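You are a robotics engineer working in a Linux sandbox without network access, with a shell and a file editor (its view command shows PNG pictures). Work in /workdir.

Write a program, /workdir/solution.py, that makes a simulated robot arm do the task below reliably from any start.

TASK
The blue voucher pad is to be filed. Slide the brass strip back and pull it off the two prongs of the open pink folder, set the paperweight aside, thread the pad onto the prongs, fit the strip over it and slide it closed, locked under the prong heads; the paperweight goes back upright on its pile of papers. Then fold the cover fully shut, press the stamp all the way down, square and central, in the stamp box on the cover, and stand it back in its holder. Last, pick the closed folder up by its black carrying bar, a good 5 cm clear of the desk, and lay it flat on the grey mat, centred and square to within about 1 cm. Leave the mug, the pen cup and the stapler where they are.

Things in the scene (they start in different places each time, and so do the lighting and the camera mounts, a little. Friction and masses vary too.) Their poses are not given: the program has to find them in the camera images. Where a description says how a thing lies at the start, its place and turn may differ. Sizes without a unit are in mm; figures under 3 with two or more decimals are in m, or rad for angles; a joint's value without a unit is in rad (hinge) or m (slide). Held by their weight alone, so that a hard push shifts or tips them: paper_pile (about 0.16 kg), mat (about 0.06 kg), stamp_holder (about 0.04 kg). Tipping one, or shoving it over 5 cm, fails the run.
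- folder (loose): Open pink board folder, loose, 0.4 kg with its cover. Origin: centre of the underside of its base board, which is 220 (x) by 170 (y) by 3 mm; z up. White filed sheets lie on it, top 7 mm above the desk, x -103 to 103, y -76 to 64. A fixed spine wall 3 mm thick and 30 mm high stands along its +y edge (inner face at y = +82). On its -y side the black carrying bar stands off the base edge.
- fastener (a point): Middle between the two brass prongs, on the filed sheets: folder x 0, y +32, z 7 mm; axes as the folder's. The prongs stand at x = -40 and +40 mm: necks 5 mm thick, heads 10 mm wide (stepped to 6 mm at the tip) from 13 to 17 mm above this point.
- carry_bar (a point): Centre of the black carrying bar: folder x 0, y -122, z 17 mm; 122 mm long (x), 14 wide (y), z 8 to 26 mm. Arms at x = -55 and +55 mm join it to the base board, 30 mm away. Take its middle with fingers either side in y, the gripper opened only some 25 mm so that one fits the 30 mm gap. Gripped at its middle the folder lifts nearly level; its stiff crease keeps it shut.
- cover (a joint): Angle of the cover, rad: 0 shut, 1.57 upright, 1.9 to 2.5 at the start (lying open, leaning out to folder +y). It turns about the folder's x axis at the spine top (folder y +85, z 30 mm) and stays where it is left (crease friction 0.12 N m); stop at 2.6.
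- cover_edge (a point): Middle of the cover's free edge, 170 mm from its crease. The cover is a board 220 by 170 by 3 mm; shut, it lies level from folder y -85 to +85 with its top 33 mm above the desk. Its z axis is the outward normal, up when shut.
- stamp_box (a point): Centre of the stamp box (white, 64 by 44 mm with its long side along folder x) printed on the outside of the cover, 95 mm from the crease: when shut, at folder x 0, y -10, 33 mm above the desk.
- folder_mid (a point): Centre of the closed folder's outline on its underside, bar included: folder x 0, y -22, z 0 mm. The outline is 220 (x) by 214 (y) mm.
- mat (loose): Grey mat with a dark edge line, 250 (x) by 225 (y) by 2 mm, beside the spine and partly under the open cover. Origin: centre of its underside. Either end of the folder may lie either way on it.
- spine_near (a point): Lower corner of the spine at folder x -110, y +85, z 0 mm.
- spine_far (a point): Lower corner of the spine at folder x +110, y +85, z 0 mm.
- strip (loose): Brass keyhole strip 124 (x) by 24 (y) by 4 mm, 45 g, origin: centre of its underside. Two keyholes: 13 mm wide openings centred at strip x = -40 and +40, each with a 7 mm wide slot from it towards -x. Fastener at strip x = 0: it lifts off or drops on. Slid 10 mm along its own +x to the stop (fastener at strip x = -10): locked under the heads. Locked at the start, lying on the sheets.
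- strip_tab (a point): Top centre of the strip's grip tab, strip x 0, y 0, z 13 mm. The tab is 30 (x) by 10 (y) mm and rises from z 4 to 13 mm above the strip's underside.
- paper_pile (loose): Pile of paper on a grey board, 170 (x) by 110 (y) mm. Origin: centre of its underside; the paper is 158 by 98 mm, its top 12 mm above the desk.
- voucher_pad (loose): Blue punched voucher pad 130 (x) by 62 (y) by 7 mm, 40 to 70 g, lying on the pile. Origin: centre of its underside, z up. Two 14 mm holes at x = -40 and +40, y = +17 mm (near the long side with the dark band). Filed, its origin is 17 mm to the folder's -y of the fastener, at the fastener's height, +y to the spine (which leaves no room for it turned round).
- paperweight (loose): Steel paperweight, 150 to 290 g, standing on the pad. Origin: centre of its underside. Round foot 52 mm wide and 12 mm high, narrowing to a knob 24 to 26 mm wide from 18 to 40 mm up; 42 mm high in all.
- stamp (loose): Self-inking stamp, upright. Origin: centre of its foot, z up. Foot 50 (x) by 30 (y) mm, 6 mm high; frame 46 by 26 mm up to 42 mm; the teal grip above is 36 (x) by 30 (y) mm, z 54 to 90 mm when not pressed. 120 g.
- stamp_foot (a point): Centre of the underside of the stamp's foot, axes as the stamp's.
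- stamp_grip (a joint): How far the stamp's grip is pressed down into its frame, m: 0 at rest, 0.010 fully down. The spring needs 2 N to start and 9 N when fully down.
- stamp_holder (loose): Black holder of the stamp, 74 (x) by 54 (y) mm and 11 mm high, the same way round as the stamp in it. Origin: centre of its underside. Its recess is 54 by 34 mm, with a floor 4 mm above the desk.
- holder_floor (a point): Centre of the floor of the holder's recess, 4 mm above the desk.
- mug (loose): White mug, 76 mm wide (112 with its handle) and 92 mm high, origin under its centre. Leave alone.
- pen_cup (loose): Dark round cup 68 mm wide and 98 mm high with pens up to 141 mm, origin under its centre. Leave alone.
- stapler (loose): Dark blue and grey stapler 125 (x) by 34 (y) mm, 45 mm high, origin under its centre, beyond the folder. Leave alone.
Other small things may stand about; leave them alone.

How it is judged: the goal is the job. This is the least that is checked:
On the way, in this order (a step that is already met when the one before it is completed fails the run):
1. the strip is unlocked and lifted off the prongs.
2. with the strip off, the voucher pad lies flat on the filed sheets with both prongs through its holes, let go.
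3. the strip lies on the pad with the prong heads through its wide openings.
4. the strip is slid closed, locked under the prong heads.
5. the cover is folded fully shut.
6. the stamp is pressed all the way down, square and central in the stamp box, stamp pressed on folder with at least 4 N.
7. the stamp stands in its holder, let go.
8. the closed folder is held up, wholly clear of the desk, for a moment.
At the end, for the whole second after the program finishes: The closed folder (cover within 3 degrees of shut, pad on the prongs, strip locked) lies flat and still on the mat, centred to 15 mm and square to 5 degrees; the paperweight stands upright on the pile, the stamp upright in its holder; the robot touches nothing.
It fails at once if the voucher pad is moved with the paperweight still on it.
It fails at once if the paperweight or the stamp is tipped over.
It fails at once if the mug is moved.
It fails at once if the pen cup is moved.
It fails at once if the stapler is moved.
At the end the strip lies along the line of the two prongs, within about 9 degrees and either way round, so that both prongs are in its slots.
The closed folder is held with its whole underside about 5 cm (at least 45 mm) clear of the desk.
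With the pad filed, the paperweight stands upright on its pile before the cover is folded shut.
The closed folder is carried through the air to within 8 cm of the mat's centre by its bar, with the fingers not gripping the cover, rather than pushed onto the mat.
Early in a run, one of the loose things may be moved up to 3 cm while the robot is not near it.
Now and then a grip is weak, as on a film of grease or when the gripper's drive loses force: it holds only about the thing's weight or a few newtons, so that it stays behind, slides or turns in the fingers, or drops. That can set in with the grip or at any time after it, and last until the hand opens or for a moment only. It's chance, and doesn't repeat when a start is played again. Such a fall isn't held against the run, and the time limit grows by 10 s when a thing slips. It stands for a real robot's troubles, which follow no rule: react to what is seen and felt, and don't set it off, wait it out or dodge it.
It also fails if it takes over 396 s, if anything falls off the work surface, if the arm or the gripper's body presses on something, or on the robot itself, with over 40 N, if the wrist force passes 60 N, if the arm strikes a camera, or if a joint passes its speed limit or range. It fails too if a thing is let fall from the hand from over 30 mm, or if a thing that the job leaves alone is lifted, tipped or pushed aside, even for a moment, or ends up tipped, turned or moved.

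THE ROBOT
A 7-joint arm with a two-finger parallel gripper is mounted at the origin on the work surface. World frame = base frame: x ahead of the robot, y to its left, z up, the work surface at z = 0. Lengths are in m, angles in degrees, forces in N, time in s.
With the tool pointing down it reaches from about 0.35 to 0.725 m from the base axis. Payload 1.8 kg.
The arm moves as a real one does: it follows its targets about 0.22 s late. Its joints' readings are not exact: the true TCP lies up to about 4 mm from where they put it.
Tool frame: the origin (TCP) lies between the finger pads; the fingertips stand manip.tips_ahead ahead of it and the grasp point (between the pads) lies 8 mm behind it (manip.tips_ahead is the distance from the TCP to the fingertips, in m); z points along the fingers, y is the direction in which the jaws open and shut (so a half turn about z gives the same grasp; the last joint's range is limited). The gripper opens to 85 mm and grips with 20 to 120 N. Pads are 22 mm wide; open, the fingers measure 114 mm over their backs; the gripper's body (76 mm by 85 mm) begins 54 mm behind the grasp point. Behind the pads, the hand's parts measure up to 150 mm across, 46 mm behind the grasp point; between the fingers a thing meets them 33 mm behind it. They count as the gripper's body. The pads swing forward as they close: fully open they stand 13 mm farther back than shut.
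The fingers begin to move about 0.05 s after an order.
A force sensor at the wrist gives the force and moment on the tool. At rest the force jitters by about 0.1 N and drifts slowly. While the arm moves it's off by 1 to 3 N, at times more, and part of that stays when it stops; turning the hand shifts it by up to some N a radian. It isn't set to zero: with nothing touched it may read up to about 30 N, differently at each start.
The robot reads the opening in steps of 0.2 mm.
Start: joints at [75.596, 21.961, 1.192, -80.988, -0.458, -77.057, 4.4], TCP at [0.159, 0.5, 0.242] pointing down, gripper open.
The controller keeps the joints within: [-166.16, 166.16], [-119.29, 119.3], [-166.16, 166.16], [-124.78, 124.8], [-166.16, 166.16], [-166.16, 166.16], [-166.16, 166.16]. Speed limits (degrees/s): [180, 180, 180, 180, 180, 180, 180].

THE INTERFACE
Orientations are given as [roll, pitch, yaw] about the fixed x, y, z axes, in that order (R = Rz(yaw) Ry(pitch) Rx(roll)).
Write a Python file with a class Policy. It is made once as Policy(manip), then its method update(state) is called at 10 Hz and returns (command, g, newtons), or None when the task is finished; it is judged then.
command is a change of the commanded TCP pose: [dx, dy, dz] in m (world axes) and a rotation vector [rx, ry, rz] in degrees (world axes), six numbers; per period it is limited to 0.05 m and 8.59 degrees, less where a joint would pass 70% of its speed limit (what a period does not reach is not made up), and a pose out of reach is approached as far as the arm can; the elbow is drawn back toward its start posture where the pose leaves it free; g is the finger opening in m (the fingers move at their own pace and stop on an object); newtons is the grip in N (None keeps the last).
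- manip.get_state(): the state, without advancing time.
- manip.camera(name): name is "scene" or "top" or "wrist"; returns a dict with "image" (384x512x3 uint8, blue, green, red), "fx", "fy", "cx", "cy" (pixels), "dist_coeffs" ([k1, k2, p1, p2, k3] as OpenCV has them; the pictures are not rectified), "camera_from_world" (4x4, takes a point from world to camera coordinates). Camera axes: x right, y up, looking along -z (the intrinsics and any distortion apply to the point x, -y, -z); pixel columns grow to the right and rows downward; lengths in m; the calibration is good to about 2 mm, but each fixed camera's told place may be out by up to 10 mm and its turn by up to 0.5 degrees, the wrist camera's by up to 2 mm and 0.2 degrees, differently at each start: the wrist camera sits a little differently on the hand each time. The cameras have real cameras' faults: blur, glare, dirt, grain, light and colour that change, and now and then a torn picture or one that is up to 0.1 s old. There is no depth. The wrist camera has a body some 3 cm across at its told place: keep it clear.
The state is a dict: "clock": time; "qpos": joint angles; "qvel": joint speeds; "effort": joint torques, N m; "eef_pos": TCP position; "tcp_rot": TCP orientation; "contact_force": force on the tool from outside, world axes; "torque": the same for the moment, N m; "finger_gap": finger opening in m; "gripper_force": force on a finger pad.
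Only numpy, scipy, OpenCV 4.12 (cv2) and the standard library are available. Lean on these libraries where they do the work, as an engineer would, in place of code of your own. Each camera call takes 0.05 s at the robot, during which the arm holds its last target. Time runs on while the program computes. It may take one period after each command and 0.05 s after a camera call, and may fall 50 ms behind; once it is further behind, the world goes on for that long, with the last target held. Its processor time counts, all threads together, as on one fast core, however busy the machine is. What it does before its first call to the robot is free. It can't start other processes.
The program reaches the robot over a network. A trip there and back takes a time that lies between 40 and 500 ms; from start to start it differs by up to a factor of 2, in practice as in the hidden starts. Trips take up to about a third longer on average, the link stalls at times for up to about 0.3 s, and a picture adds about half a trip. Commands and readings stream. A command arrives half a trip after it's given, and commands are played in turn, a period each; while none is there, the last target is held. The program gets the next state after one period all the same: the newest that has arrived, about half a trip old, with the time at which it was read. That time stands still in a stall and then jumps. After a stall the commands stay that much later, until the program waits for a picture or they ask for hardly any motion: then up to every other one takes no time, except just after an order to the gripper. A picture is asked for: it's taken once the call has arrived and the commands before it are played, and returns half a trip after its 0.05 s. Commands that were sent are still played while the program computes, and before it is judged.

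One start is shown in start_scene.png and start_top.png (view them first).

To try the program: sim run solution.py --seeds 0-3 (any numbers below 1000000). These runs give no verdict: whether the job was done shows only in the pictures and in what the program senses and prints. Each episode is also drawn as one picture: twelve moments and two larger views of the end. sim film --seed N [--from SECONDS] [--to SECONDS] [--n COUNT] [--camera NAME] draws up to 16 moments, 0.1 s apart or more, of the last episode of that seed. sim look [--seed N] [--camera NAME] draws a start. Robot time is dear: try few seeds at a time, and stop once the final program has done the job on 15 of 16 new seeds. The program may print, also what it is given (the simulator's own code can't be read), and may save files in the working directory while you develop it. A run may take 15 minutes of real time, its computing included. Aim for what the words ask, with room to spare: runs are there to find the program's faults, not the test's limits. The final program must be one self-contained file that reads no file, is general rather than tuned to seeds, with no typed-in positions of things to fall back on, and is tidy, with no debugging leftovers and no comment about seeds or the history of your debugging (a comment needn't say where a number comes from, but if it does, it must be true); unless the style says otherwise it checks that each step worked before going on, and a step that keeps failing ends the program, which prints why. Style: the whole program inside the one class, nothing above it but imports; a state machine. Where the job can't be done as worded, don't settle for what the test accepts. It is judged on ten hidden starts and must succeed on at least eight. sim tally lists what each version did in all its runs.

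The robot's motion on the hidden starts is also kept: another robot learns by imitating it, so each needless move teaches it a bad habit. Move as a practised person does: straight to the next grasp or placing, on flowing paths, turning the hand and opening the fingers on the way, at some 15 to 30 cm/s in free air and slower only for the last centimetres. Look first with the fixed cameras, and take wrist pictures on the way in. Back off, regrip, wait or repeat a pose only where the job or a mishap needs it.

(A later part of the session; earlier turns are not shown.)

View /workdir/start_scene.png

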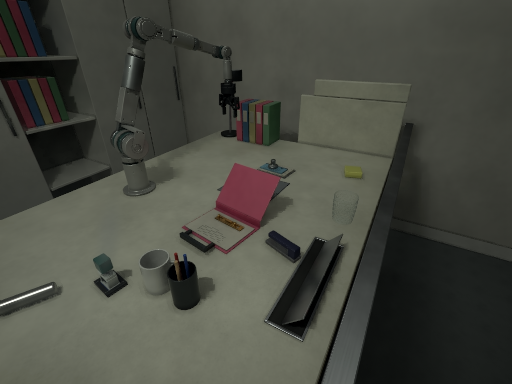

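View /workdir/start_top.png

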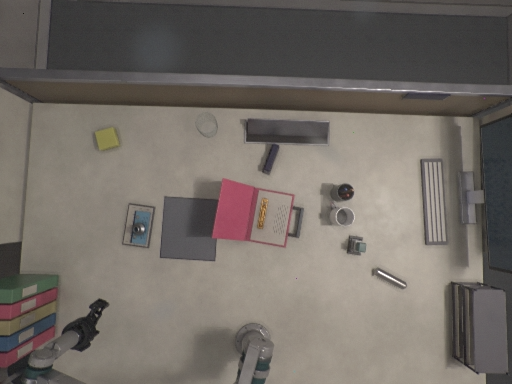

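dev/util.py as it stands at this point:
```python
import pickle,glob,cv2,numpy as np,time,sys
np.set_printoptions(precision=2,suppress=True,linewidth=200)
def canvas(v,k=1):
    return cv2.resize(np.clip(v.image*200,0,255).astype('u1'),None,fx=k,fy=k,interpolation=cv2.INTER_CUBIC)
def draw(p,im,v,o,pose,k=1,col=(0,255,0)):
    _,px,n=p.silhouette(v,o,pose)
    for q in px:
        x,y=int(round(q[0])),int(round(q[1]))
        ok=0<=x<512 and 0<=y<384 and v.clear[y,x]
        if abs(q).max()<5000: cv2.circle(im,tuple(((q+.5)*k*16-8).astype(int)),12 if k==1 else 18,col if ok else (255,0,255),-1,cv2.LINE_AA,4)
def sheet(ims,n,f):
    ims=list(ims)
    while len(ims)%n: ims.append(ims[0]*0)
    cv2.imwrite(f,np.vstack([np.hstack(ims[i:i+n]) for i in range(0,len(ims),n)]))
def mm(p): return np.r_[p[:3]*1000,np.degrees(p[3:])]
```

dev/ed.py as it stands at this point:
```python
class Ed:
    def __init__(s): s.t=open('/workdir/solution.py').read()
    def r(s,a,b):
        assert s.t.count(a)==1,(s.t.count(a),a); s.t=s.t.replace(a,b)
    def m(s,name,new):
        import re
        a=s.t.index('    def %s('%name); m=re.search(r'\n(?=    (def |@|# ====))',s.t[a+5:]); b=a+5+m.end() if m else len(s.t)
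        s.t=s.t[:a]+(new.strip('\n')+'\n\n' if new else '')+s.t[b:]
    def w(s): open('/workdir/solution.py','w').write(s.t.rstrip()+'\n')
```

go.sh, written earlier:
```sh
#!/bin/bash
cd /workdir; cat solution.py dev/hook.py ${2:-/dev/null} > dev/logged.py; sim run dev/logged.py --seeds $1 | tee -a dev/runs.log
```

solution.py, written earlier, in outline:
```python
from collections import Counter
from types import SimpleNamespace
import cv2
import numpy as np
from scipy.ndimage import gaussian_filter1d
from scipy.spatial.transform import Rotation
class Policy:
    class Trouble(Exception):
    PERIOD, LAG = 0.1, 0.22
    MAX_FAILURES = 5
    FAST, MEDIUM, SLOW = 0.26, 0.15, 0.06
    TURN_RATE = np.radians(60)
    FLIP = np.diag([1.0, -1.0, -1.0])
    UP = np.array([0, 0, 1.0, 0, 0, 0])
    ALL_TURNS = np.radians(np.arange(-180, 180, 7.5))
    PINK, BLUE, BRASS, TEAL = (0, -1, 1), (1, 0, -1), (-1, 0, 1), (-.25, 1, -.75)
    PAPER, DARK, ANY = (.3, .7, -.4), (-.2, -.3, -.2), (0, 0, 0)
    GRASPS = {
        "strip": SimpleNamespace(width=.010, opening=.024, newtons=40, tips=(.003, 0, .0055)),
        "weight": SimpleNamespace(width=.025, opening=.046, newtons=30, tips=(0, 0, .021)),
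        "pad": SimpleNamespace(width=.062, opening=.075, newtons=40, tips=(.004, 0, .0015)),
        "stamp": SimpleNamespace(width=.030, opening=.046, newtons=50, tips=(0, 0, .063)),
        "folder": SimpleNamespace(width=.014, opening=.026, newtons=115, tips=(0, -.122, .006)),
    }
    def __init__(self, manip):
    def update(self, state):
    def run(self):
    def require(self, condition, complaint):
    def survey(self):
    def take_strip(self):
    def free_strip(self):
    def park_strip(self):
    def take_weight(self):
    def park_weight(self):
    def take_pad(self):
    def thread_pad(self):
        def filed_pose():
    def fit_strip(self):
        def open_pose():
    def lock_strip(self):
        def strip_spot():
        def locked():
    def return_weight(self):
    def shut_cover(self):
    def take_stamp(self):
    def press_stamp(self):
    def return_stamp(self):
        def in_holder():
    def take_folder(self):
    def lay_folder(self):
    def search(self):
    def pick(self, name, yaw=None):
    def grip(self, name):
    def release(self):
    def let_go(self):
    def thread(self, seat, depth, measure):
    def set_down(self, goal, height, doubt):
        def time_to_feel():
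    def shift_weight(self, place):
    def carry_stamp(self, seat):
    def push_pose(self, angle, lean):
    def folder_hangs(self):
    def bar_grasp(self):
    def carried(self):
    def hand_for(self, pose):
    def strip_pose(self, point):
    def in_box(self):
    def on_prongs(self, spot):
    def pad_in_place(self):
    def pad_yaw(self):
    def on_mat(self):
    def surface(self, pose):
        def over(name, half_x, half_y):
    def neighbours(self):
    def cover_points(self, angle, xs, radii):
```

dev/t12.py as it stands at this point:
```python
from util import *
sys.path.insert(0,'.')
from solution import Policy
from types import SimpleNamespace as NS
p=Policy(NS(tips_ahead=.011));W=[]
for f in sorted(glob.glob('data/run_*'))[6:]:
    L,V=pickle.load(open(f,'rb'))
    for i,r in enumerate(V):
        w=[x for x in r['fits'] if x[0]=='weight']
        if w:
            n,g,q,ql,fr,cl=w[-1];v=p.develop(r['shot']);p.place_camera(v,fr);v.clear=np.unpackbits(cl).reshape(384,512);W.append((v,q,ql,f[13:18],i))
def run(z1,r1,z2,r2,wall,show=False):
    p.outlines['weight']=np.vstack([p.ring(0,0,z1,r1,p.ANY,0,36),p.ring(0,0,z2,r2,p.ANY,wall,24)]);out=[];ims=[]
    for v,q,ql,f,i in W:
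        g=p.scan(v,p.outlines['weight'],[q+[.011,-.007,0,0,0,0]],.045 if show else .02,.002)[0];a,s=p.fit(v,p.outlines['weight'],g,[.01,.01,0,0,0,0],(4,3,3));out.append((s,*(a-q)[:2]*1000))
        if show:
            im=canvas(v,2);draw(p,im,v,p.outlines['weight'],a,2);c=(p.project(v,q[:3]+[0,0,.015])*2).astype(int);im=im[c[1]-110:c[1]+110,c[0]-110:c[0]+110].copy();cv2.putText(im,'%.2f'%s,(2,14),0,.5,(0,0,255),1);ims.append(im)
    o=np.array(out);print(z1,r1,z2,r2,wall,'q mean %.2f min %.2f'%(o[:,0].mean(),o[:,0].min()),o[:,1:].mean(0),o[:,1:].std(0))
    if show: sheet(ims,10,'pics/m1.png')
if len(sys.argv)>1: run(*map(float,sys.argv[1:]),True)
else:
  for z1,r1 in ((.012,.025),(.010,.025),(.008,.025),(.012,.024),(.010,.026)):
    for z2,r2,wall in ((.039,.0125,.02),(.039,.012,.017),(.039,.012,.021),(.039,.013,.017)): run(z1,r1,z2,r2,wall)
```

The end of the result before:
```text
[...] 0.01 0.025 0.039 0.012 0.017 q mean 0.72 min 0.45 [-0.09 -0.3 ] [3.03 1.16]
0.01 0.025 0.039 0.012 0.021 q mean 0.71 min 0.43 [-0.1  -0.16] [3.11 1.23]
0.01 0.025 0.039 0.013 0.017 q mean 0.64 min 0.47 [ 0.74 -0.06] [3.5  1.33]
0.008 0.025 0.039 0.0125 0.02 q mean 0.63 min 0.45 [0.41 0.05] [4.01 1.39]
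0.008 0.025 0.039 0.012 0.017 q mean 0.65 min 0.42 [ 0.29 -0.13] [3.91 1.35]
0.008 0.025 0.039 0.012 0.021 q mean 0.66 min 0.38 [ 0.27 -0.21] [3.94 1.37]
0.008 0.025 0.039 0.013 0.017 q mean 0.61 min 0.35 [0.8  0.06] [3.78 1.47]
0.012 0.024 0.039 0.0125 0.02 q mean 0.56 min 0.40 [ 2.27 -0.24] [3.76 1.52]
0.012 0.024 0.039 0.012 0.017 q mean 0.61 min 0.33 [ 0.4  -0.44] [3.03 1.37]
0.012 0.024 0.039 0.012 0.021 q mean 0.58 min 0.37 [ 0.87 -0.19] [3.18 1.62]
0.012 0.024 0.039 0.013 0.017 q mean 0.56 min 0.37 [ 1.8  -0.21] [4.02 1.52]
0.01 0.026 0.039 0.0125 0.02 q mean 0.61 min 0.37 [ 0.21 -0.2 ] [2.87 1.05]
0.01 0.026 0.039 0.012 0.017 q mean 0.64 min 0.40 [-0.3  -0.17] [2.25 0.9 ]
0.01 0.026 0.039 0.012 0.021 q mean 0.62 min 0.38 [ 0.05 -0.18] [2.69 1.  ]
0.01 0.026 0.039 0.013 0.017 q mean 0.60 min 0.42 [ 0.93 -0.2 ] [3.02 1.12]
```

```bash
cd /workdir && for a in ".012 .0253 .039 .0117 .017" ".012 .0253 .041 .0115 .019" ".013 .025 .041 .0115 .020"  ".012 .0253 .040 .0118 .018"; do python3 dev/t12.py $a; done
```

View /workdir/pics/m1.png

```text
0.012 0.0253 0.039 0.0117 0.017 q mean 0.69 min 0.38 [-0.16 -0.19] [2.31 0.94]
0.012 0.0253 0.041 0.0115 0.019 q mean 0.70 min 0.45 [ 0.12 -0.14] [2.32 0.98]
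0.013 0.025 0.041 0.0115 0.02 q mean 0.73 min 0.47 [ 0.35 -0.2 ] [2.28 0.85]
0.012 0.0253 0.04 0.0118 0.018 q mean 0.71 min 0.45 [ 0.03 -0.21] [2.3  0.94]
```

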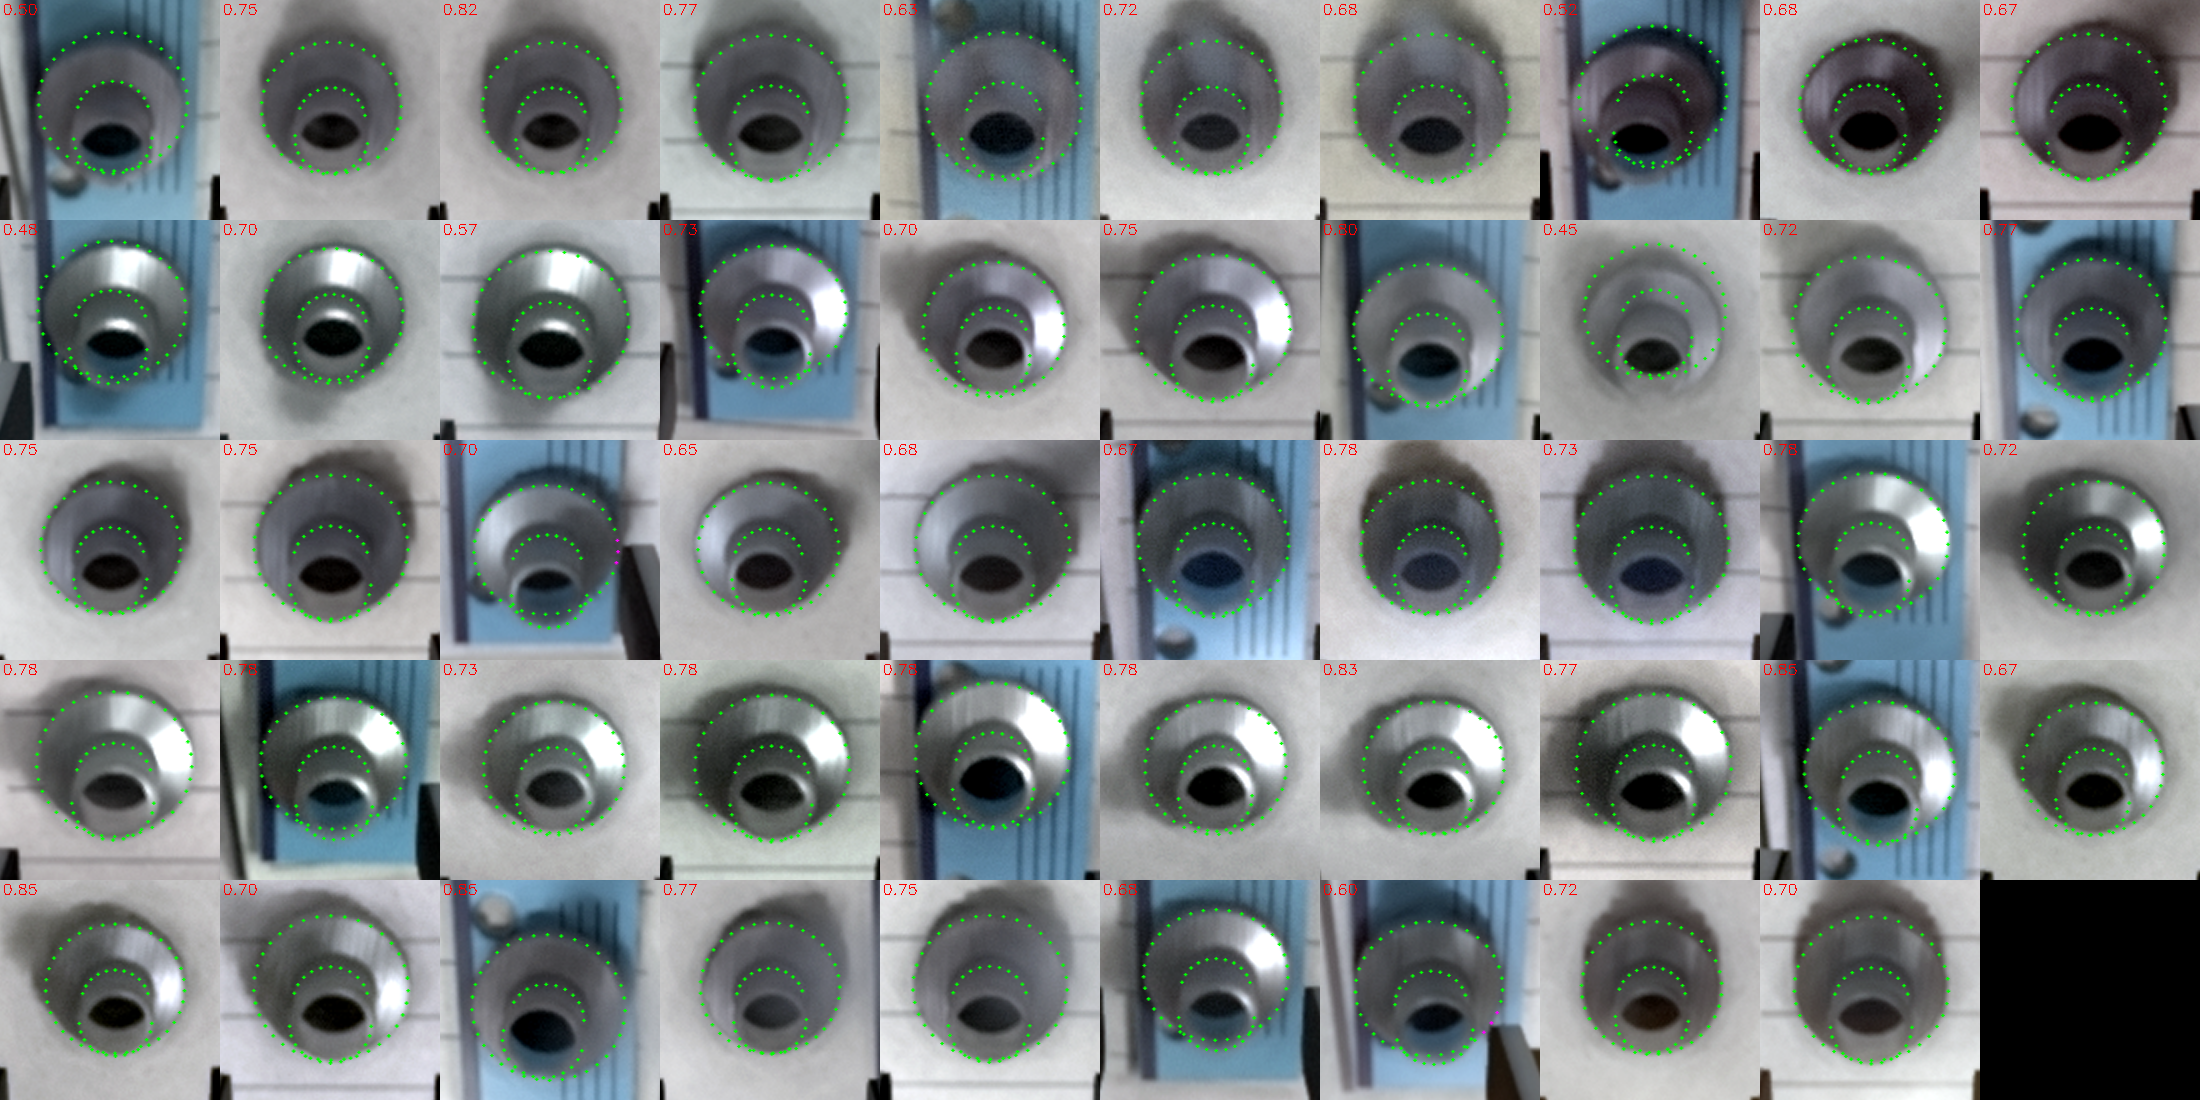

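```bash
cd /workdir && sed -i "s/p.ring(0,0,z2,r2,p.ANY,wall,24)\])/p.ring(0,0,z2,r2,p.ANY,wall,20),p.ring(0,0,.011,.026,p.ANY,.011,24),p.ring(0,0,.042,.009,p.DARK,0,16)])/; s/p.ANY,0,36)/p.ANY,0,28)/" dev/t12.py; python3 dev/t12.py .012 .025 .040 .012 .018
```

View /workdir/pics/m1.png

```text
0.012 0.025 0.04 0.012 0.018 q mean 0.67 min 0.53 [ 0.06 -0.27] [1.96 1.16]
```

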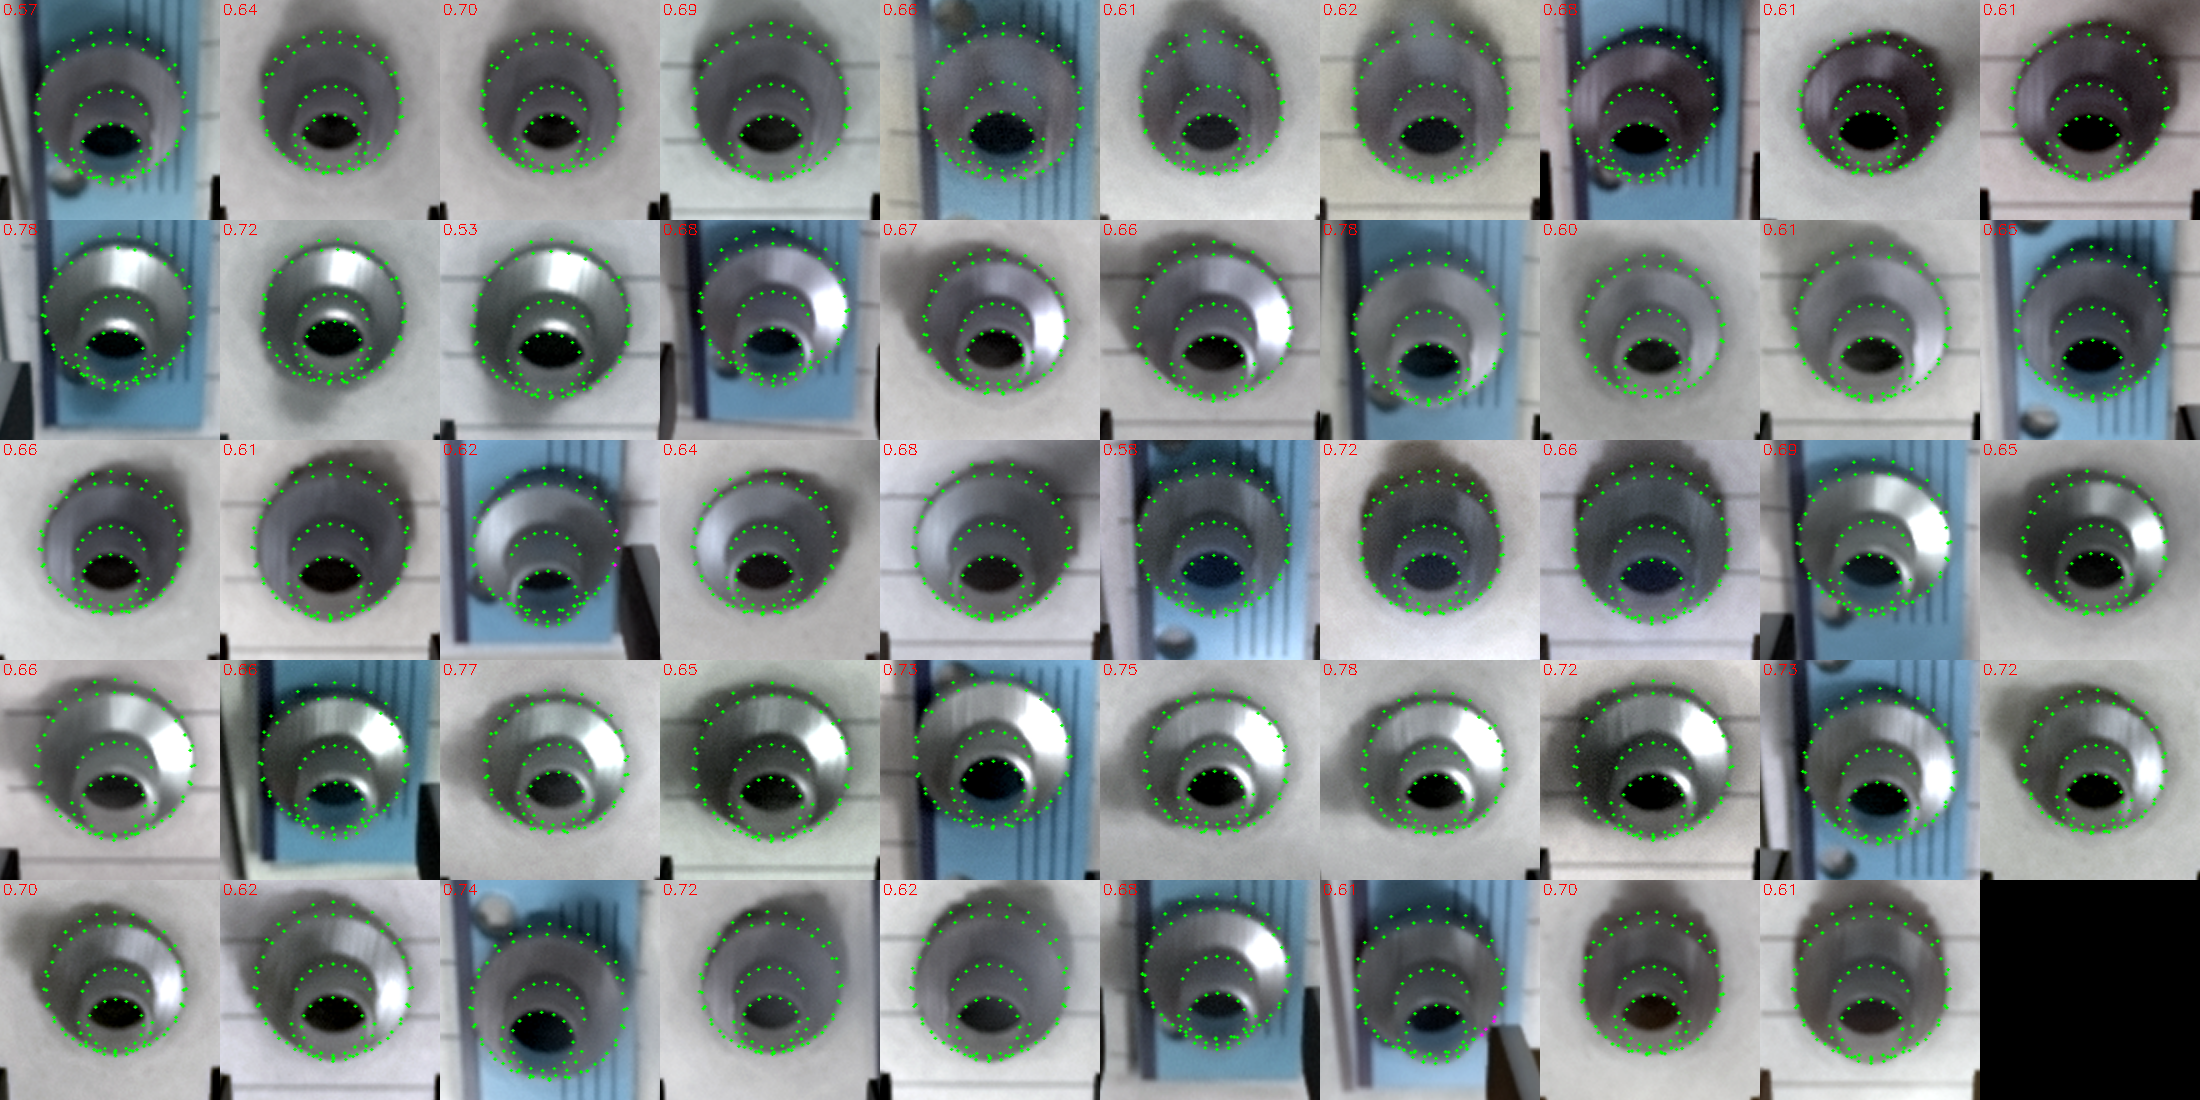

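```bash
cd /workdir && cat > dev/t11.py <<'E'
from util import *
sys.path.insert(0,'.')
from solution import Policy
from types import SimpleNamespace as NS
p=Policy(NS(tips_ahead=.011))
ims=[]
for f in sorted(glob.glob('data/run_*'))[2:]:
    L,V=pickle.load(open(f,'rb'))
    for r in V:
        h=[x for x in r['fits'] if x[0] in('holder','recess')]
        if h:
            n,g,pose,ql,fr,cl=h[0];v=p.develop(r['shot']);p.place_camera(v,fr);v.clear=np.unpackbits(cl).reshape(384,512)
            o=np.vstack([p.box((-.037,.037),(-.027,.027),.011,p.DARK,0,'NSE'),p.line((.027,-.014,.011),(.027,.014,.011),(1,0,0),np.multiply(3,p.BLUE))])
            a=p.fit(v,p.outlines['recess'],g,[.003,.003,0,.03,0,0],(6,3))
            s=p.scan(v,o,[g],.012,.001)[0]
            b=p.fit(v,o,s,[.002,.002,0,.03,0,0],(3,2,2))
            print(f[9:18],'blue',mm(p.relative(g,a[0]))[[0,1,3]],round(a[1],2),'scan',mm(p.relative(g,b[0]))[[0,1,3]],round(b[1],2))
            im=canvas(v,4);draw(p,im,v,o,b[0],4);ims.append(im[500:820,820:1230]);break
sheet(ims,5,'pics/m1.png')
E
python3 dev/t11.py
```

View /workdir/pics/m1.png

```text
219306547 blue [-0.91  1.43  0.05] 1.0 scan [0.81 1.44 0.06] 0.74
219306773 blue [-1.11  0.09 -0.28] 1.0 scan [-0.98  0.07 -0.12] 0.94
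219306938 blue [-3.16  1.15 -0.47] 1.0 scan [ 1.06  1.07 -0.24] 0.75
219307144 blue [-2.56  1.69  0.67] 1.0 scan [-2.6   1.75  0.19] 0.97
219920428 blue [-1.88  1.76  0.42] 0.78 scan [-2.16  1.88 -0.04] 0.88
219920455 blue [-0.19  1.35 -0.2 ] 1.0 scan [-0.15  1.35 -0.27] 0.81
219920588 blue [-2.08  2.14  0.02] 0.96 scan [-0.33  2.13  0.04] 0.84
220887943 blue [-2.02  2.23 -0.09] 0.95 scan [-2.17  2.11  0.35] 0.97
220888252 blue [0.73 0.73 0.07] 1.0 scan [ 0.67  0.76 -0.05] 1.0
220888804 blue [-1.34  2.4   0.15] 1.0 scan [-1.28  2.4  -0.15] 0.97
220888844 blue [-2.02  2.48  0.13] 1.0 scan [-2.17  2.53 -0.14] 0.97
221583633 blue [-1.87  2.64 -0.04] 0.91 scan [-1.87  2.68 -0.07] 0.84
221583648 blue [-2.1   2.65  0.61] 1.0 scan [-0.11  2.86 -0.08] 0.69
221583693 blue [0.14 3.1  0.19] 0.78 scan [1.75 3.21 0.08] 0.85
221583714 blue [-0.21  2.42 -0.15] 1.0 scan [-0.2   2.44 -0.2 ] 0.71
222102097 blue [ 0.51  2.95 -0.58] 1.0 scan [ 0.49  2.9  -0.38] 0.91
222102117 blue [-0.41  1.33  0.15] 1.0 scan [-0.36  1.33  0.45] 0.81
222102296 blue [-1.25  0.2  -0.45] 1.0 scan [-1.09  0.14 -0.26] 1.0
```

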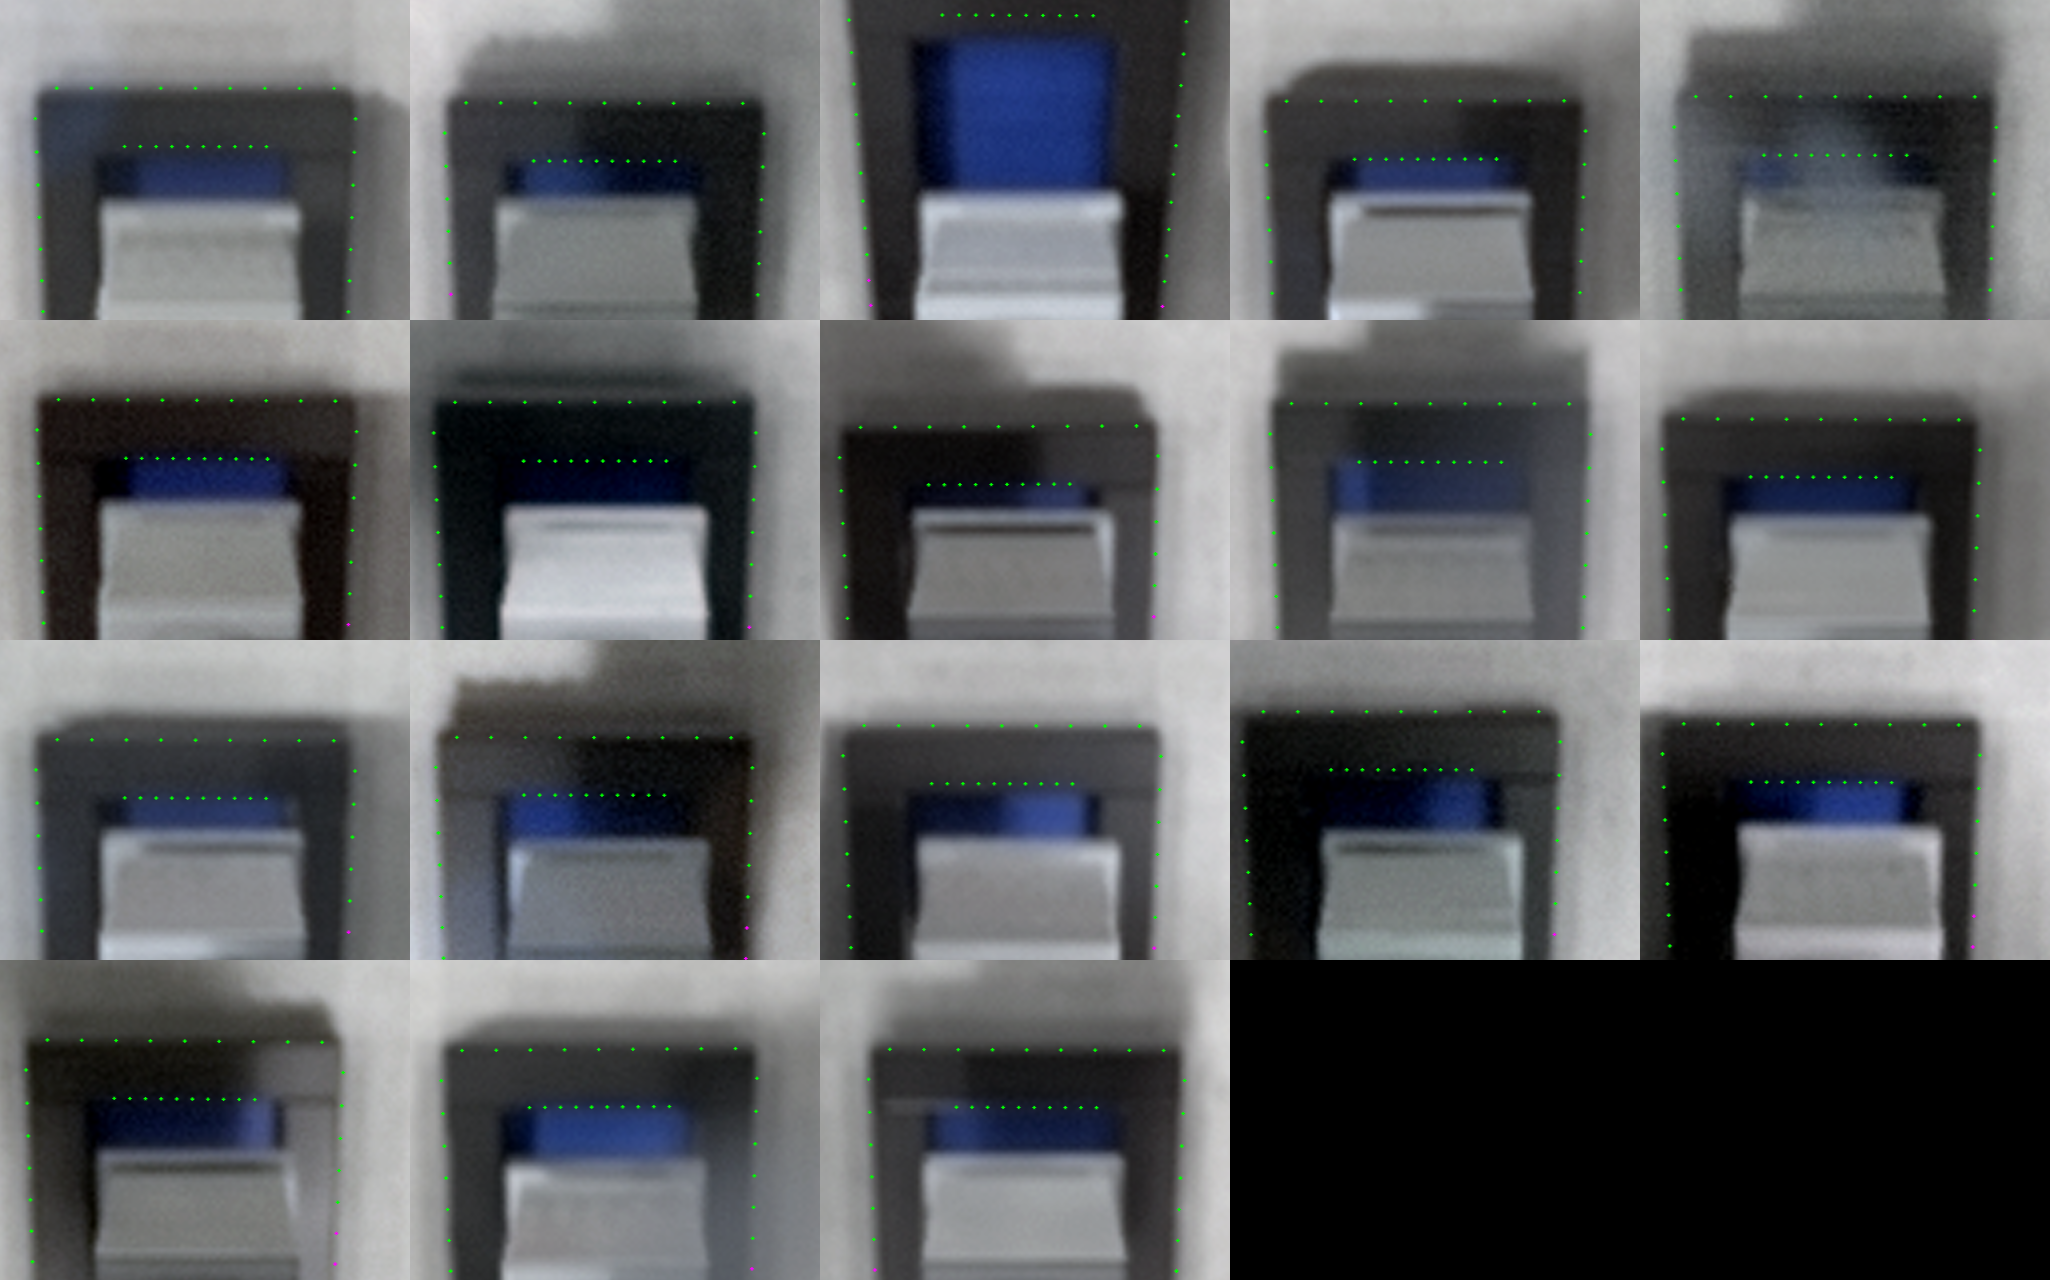

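```bash
cd /workdir && cat > dev/e28.py <<'E'
from ed import *
e=Ed()
e.m("see_stamp_over_holder",'''
    def see_stamp_over_holder(self, view):
        """Sight the holder by its sides and by the edge of its blue floor, which no shadow imitates."""
        self.see(self.see_stamp_in_hand(view), "holder", .014, step=.001)
''')
e.r('''            "holder": np.vstack([holder("NSEW"), recess]),
            "recess": np.vstack([holder("NS"), recess]),
''','''            "holder": np.vstack([holder("NS"), recess]),
''')
e.r("np.multiply(2, self.BLUE)","np.multiply(3, self.BLUE)")
e.r('''            "weight": np.vstack([ring(0, 0, .011, .026, self.ANY, .011, 40), ring(0, 0, .039, .013, self.ANY, 0, 20)]),
''','''            "weight": np.vstack([
                ring(0, 0, .012, .025, self.ANY, 0, 28), ring(0, 0, .04, .012, self.ANY, .018, 20),
                ring(0, 0, .011, .026, self.ANY, .011, 24), ring(0, 0, .042, .009, self.DARK, 0, 16)]),
''')
e.r("reaches = (3, 2, 2) if view.eye[2] > 1 else (8, 5, 3, 3)",'reaches = (3, 2, 2) if view.eye[2] > 1 else (4, 3, 3) if outline in ("weight", "holder") else (8, 5, 3, 3)')
e.w()
E
python3 dev/e28.py; cat > dev/replay.py <<'E'
from util import *
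sys.path.insert(0,'.')
from solution import Policy
from types import SimpleNamespace as NS
name,meth,key=sys.argv[1:4]
for f in sorted(glob.glob('data/run_*'))[6:]:
    L,V=pickle.load(open(f,'rb'))
    for i,r in enumerate(V):
        if r['name'] in name.split(',') and r['fits']:
            p=Policy(NS(tips_ahead=.011));v=p.develop(r['shot']);hand=v.frame@np.linalg.inv(r['told']);p.mount=r['mount'];p.place_camera(v,hand@p.mount);v.hand=p.pose_of(hand[:3,3],hand[:3,:3])
            v=p.masked(v,*[p.at(v.hand,s) for s in p.hand_solids(r['gap'])])
            p.poses={k:x.copy() for k,x in r['poses'].items()};p.cover=r['cover'];p.filed=r['filed'];p.unsure=set(r['unsure']);p.wanted=r['wanted'];p.held=r['held'];p.state={'clock':r['t']};g=p.poses[key].copy()
            t=time.process_time()
            try: getattr(p,meth)(v);print(f[9:18],i,mm(p.relative(g,p.poses[key]))[:4],'%.2fs'%(time.process_time()-t))
            except p.Trouble as e: print(f[9:18],i,e)
E
python3 dev/replay.py "return stamp" see_stamp_over_holder holder; python3 dev/replay.py "lock strip" see_fastener folder; python3 dev/replay.py "take weight" see_weight weight | grep -c "\["; python3 dev/replay.py "take weight,return weight" see_weight weight | grep -v "\["
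```

```text
219920428 19 [-2.23  1.83  0.    0.17] 0.05s
219920455 15 [-0.2   1.44  0.   -0.37] 0.05s
219920588 16 [-2.12  2.23  0.   -0.13] 0.04s
220887943 23 [-2.04  2.29  0.   -0.24] 0.03s
220888252 15 [0.74 0.74 0.   0.07] 0.03s
220888804 15 [-1.35  2.42  0.    0.08] 0.03s
220888844 15 [-2.03  2.55  0.    0.08] 0.03s
220888844 16 [ 7.8   0.48  0.   -0.75] 0.03s
220888844 17 [ 7.71 -0.38  0.    0.07] 0.03s
220888844 19 [4.47 2.16 0.   1.41] 0.09s
221583633 15 [-1.97  2.7   0.   -0.19] 0.04s
221583648 16 [-2.13  2.61  0.    0.81] 0.02s
221583693 15 [ 1.67  3.2   0.   -0.04] 0.02s
221583714 17 [-0.2   2.52  0.   -0.35] 0.02s
222102097 19 [ 0.52  3.04  0.   -0.85] 0.02s
222102117 15 [-0.42  1.36  0.    0.16] 0.02s
222102296 15 [-1.27  0.24  0.   -0.62] 0.02s
219919956 8 [ 0.27 -0.02  0.   -0.02] 0.04s
219920428 8 [ 1.58 -0.52  0.   -0.36] 0.04s
219920428 9 [ 3.5  -0.8   0.   -0.94] 0.05s
219920428 10 [ 5.45 -0.92  0.   -1.02] 0.06s
219920428 12 [ 0.45 -0.35  0.    0.04] 0.05s
219920455 8 [ 1.06  0.06  0.   -0.28] 0.04s
219920588 9 [ 0.58 -0.03  0.   -0.09] 0.05s
220887943 15 [ 0.45 -0.02  0.    0.1 ] 0.03s
220887943 16 [ 2.13 -0.1   0.   -0.53] 0.03s
220888252 8 [ 0.58 -0.12  0.   -0.09] 0.04s
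220888804 8 [ 0.77 -0.    0.   -0.18] 0.04s
220888844 8 [ 1.02 -0.01  0.   -0.25] 0.03s
221583633 8 [ 0.93 -0.01  0.   -0.24] 0.03s
221583648 9 [ 0.79  0.02  0.   -0.2 ] 0.05s
221583693 8 [ 1.1   0.1   0.   -0.33] 0.05s
221583714 9 [ 0.97  0.01  0.   -0.18] 0.05s
222102097 11 [16.43 -0.59  0.   -0.12] 0.05s
222102117 8 [ 0.84  0.04  0.   -0.22] 0.05s
222102296 8 [ 0.37 -0.01  0.   -0.06] 0.04s
34
```

```bash
cd /workdir && cat > dev/e29.py <<'E'
from ed import *
e=Ed()
e.r('''        self.see(self.see_stamp_in_hand(view), "holder", .014, step=.001)
''','''        view = self.see_stamp_in_hand(view)
        try:
            self.see(view, "holder", .005, step=.001)
        except self.Trouble:
            self.see(view, "holder", .03, .3, step=.002)
''')
e.r("self.hand_for(seat) + .033 * self.UP","self.hand_for(seat) + .035 * self.UP")
e.w()
E
python3 dev/e29.py; dev/go.sh 102,104,105,106
```

```text
seed 102: ran (96.47 s, 0.48 s of it while the program computed)
  peaks (forces smoothed over 0.04 s; joint_speed as a share of its limit): {'wrist_N': 20.37, 'joint_speed': 0.21}
  printed:
    24.2 s, thread pad: the pad has slipped out of the fingers
    The job is done after 94.7 s.
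    WEAK [['thread pad', 23.5, 7, 1.7]]
    RUN 222807516 survey@0.0 take strip@0.8 free strip@6.9 park strip@9.5 take weight@11.6 park weight@17.8 take pad@20.5 thread pad@23.3 take pad@25.2 thread pad@29.0 take strip@36.0 fit strip@40.1 lock strip@44.3 take weight@47.2 return weight@52.7 shut cover@57.2 take stamp@64.0 press stamp@69.3 return stamp@74.5 take folder@80.4 lay folder@87.5
seed 104: ran (98.88 s, 0.6 s of it while the program computed)
  peaks (forces smoothed over 0.04 s; joint_speed as a share of its limit): {'wrist_N': 15.8, 'joint_speed': 0.22}
  printed:
    18.4 s, park weight: the weight has slipped out of the fingers
    The job is done after 97.1 s.
    WEAK [['park weight', 17.6, 8, 7.1]]
    RUN 222807932 survey@0.0 take strip@0.9 free strip@6.8 park strip@9.3 take weight@11.4 park weight@17.4 take weight@19.5 park weight@23.2 take pad@26.2 thread pad@29.1 take strip@36.1 fit strip@40.3 lock strip@44.5 take weight@47.3 return weight@53.2 shut cover@58.0 take stamp@64.7 press stamp@70.2 return stamp@76.3 take folder@82.5 lay folder@89.8
seed 105: ran (104.01 s, 0.53 s of it while the program computed)
  peaks (forces smoothed over 0.04 s; joint_speed as a share of its limit): {'wrist_N': 19.61, 'joint_speed': 0.3}
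  printed:
    22.0 s, park weight: the weight has slipped out of the fingers
    The job is done after 102.2 s.
    WEAK [['free strip', 8.8, 47, 10.4], ['park weight', 21.1, 9, 3.9]]
    RUN 222807699 survey@0.0 take strip@1.0 free strip@7.5 park strip@10.1 take weight@14.3 park weight@20.9 take weight@23.0 park weight@26.8 take pad@29.9 thread pad@32.7 take strip@40.3 fit strip@44.5 lock strip@48.9 take weight@51.8 return weight@58.5 shut cover@63.1 take stamp@70.2 press stamp@75.4 return stamp@81.1 take folder@86.9 lay folder@94.0
seed 106: ran (100.77 s, 0.47 s of it while the program computed)
  peaks (forces smoothed over 0.04 s; joint_speed as a share of its limit): {'wrist_N': 21.04, 'joint_speed': 0.24}
  printed:
    The job is done after 98.9 s.
    WEAK []
    RUN 222808111 survey@0.0 take strip@1.3 free strip@8.0 park strip@10.6 take weight@12.7 park weight@19.6 take pad@22.3 thread pad@25.1 take strip@33.4 fit strip@37.7 lock strip@42.8 take weight@45.8 return weight@52.1 shut cover@56.6 take stamp@64.6 press stamp@70.4 return stamp@76.6 take folder@83.0 lay folder@90.3
seed 102 drawn, picture: /workdir/pics/film_48_102.png
seed 104 drawn, picture: /workdir/pics/film_48_104.png
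seed 105 drawn, picture: /workdir/pics/film_48_105.png
seed 106 drawn, picture: /workdir/pics/film_48_106.png
4 run
```

```bash
cd /workdir && cat > dev/verify.py <<'E'
from util import *
sys.path.insert(0,'.')
from solution import Policy
from types import SimpleNamespace as NS
p=Policy(NS(tips_ahead=.011));rows=[]
for id in sys.argv[1:]:
    L,V=pickle.load(open('data/run_%s.pkl'%id,'rb'));P=V[-1]['poses']
    last=lambda n:[r for r in V if r['name']==n][-1]
    a=canvas(p.develop(last('lock strip')['shot']))[60:384,150:380]
    b=canvas(p.develop(last('press stamp')['shot']))[40:364,140:370]
    c=canvas(p.develop([r for r in V if r['name']=='lay folder'][-2]['shot']))[:324,:400]
    crops=[]
    for r in (V[1],V[-1]):
        v=p.develop(r['shot']);q=p.project(v,P['holder'][:3]+[0,0,.04]).astype(int);crops.append(cv2.resize(canvas(v)[q[1]-20:q[1]+20,q[0]-20:q[0]+20],(162,162),interpolation=cv2.INTER_CUBIC))
    rows.append(np.hstack([a,b,c,np.vstack(crops)]))
    pr=[l for l in L if l['name'] in('press stamp','return stamp') and l['held']];F=np.array([l['s']['contact_force'][2]-l['tare'][2] for l in pr]);k=F.argmax()
    r=last('press stamp');fo=[x for x in r['fits'] if x[0]=='shut folder'][-1][2];he=[x for x in r['fits'] if x[0]=='stamp'][-1][2]
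    s=mm(p.relative(p.compose(fo,p.level([0,-.01,.033])),p.compose(pr[k]['act'],he)))
    rs=[l for l in L if l['name']=='return stamp' and l['held']][-1]
    print(id,'press F %.1f at'%F[k],s[:4],'| release F %.1f z above floor %.1f'%(rs['s']['contact_force'][2]-rs['tare'][2],(p.compose(rs['act'],he)[2]-P['holder'][2]-.004)*1000))
sheet(rows,2 if len(rows)>1 else 1,'pics/m2.png')
E
I="222807516 222807932 222807699 222808111"; python3 dev/verify.py $I; python3 dev/check.py $I
```

View /workdir/pics/m2.png

```text
222807516 press F 21.0 at [ 0.11 -0.26 -9.79  0.02] | release F -0.2 z above floor 0.9
222807932 press F 16.9 at [  1.76  -0.56 -10.23   0.07] | release F -0.4 z above floor 0.8
222807699 press F 19.2 at [  0.51  -0.2  -10.41   0.02] | release F -0.3 z above floor 0.9
222808111 press F 21.6 at [  0.9   -0.58 -10.97   0.06] | release F 0.7 z above floor 1.1
222807516 mug [-0.2 -0.6] pen cup [-0.1  0.5] holder [-0.6  0.8] lift 85 touch at 0 onmat [1.04 1.73 0.09] q1.00
222807932 mug [-0.3  0.3] pen cup [-0.  -0.3] holder [-4.1  1. ] lift 84 touch at 0 onmat [ 0.94 -1.09 -0.2 ] q1.00
222807699 mug [0.1 0.1] pen cup [-0.1  0. ] holder [-4.6  0.4] lift 84 touch at 0 onmat [ 1.15 -0.48 -0.1 ] q1.00
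222808111 mug [-0.2 -0.3] pen cup [-0.1 -0. ] holder [-3.6  1.3] lift 84 touch at 1 onmat [ 1.42 -0.28 -0.05] q1.00
```

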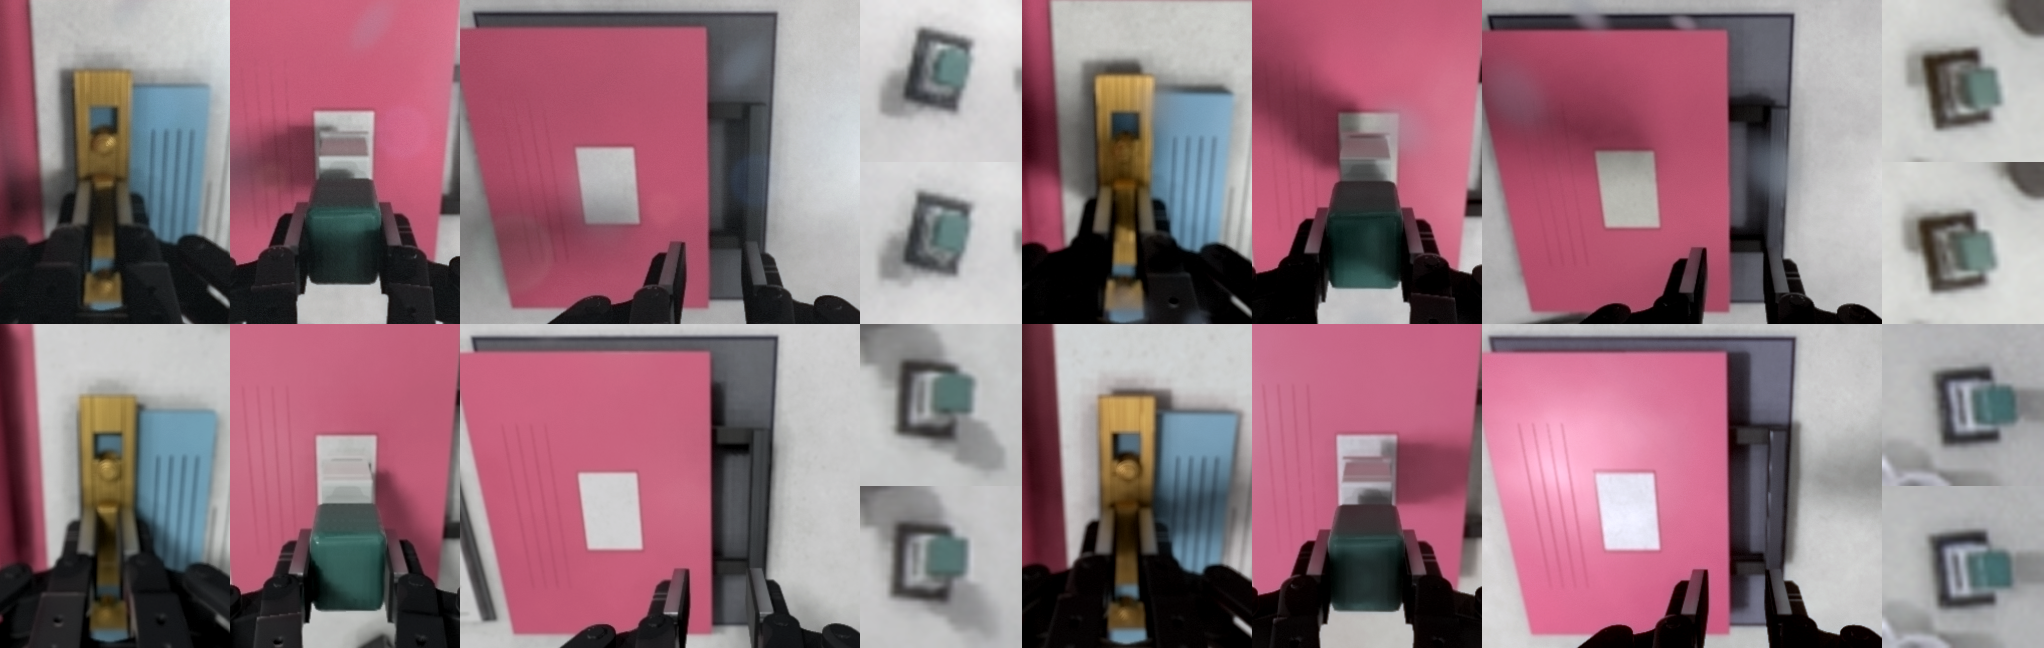

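```bash
cd /workdir && cat > dev/touch.py <<'E'
from util import *
sys.path.insert(0,'.')
from solution import Policy
from types import SimpleNamespace as NS
p=Policy(NS(tips_ahead=.011))
for id in sys.argv[1:]:
    L,V=pickle.load(open('data/run_%s.pkl'%id,'rb'))
    r=[r for r in V if r['name']=='lock strip'][0];ls=[l for l in L if l['name']=='lock strip'][:22]
    print(id,' '.join('%.1f/%.1f'%((p.compose(l['act'],r['held'])[2]-r['poses']['folder'][2]-.014)*1000,l['s']['contact_force'][2]-l['tare'][2]) for l in ls[::2]))
E
python3 dev/touch.py 222807516 222807932 222807699 222808111 222102117 222102296 221583633 221583648
```

```text
222807516 1.1/0.0 0.3/-0.4 0.2/-0.5 0.2/-0.1 0.2/-0.4 0.2/-0.6 0.2/-0.6 0.9/-0.0 1.1/0.3 1.0/0.2 1.2/-0.2
222807932 1.1/0.2 0.4/0.0 0.2/-0.1 0.2/0.1 0.2/0.0 0.2/-0.0 0.1/0.2 0.9/0.6 1.1/-0.0 1.0/0.3 1.2/0.0
222807699 1.3/0.2 0.5/0.4 0.3/0.3 0.3/-0.0 0.3/0.1 0.3/0.1 0.0/-0.0 0.6/-0.0 1.3/-0.0 1.1/0.5 1.2/-0.1
222808111 0.4/-0.4 0.3/-0.6 0.2/-0.5 0.2/-0.5 0.2/-0.4 0.2/-0.4 0.2/0.2 0.4/-0.3 1.2/-0.7 1.3/-0.2 1.3/-0.3
222102117 0.9/0.6 0.4/0.3 0.3/0.3 0.3/0.1 0.3/0.4 0.3/0.3 -0.1/3.8 0.7/-0.1 1.1/0.5 1.2/0.0 1.3/-0.1
222102296 0.7/0.4 0.1/-0.1 0.1/-0.1 0.0/0.1 0.0/0.0 0.0/-0.1 0.0/0.1 0.8/-0.3 1.0/-0.4 0.9/-0.1 1.1/-0.5
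221583633 1.1/-0.6 0.4/-0.5 0.3/-0.2 0.3/-0.2 0.3/-0.1 0.3/-0.2 0.0/-0.6 0.9/-0.2 1.2/-0.1 1.3/-0.0 1.3/-0.0
221583648 0.5/0.0 0.0/0.6 0.0/0.8 0.0/1.1 0.0/1.2 0.0/0.9 0.0/1.0 0.2/-0.1 0.6/-0.3 0.6/-0.2 0.9/-0.4
```

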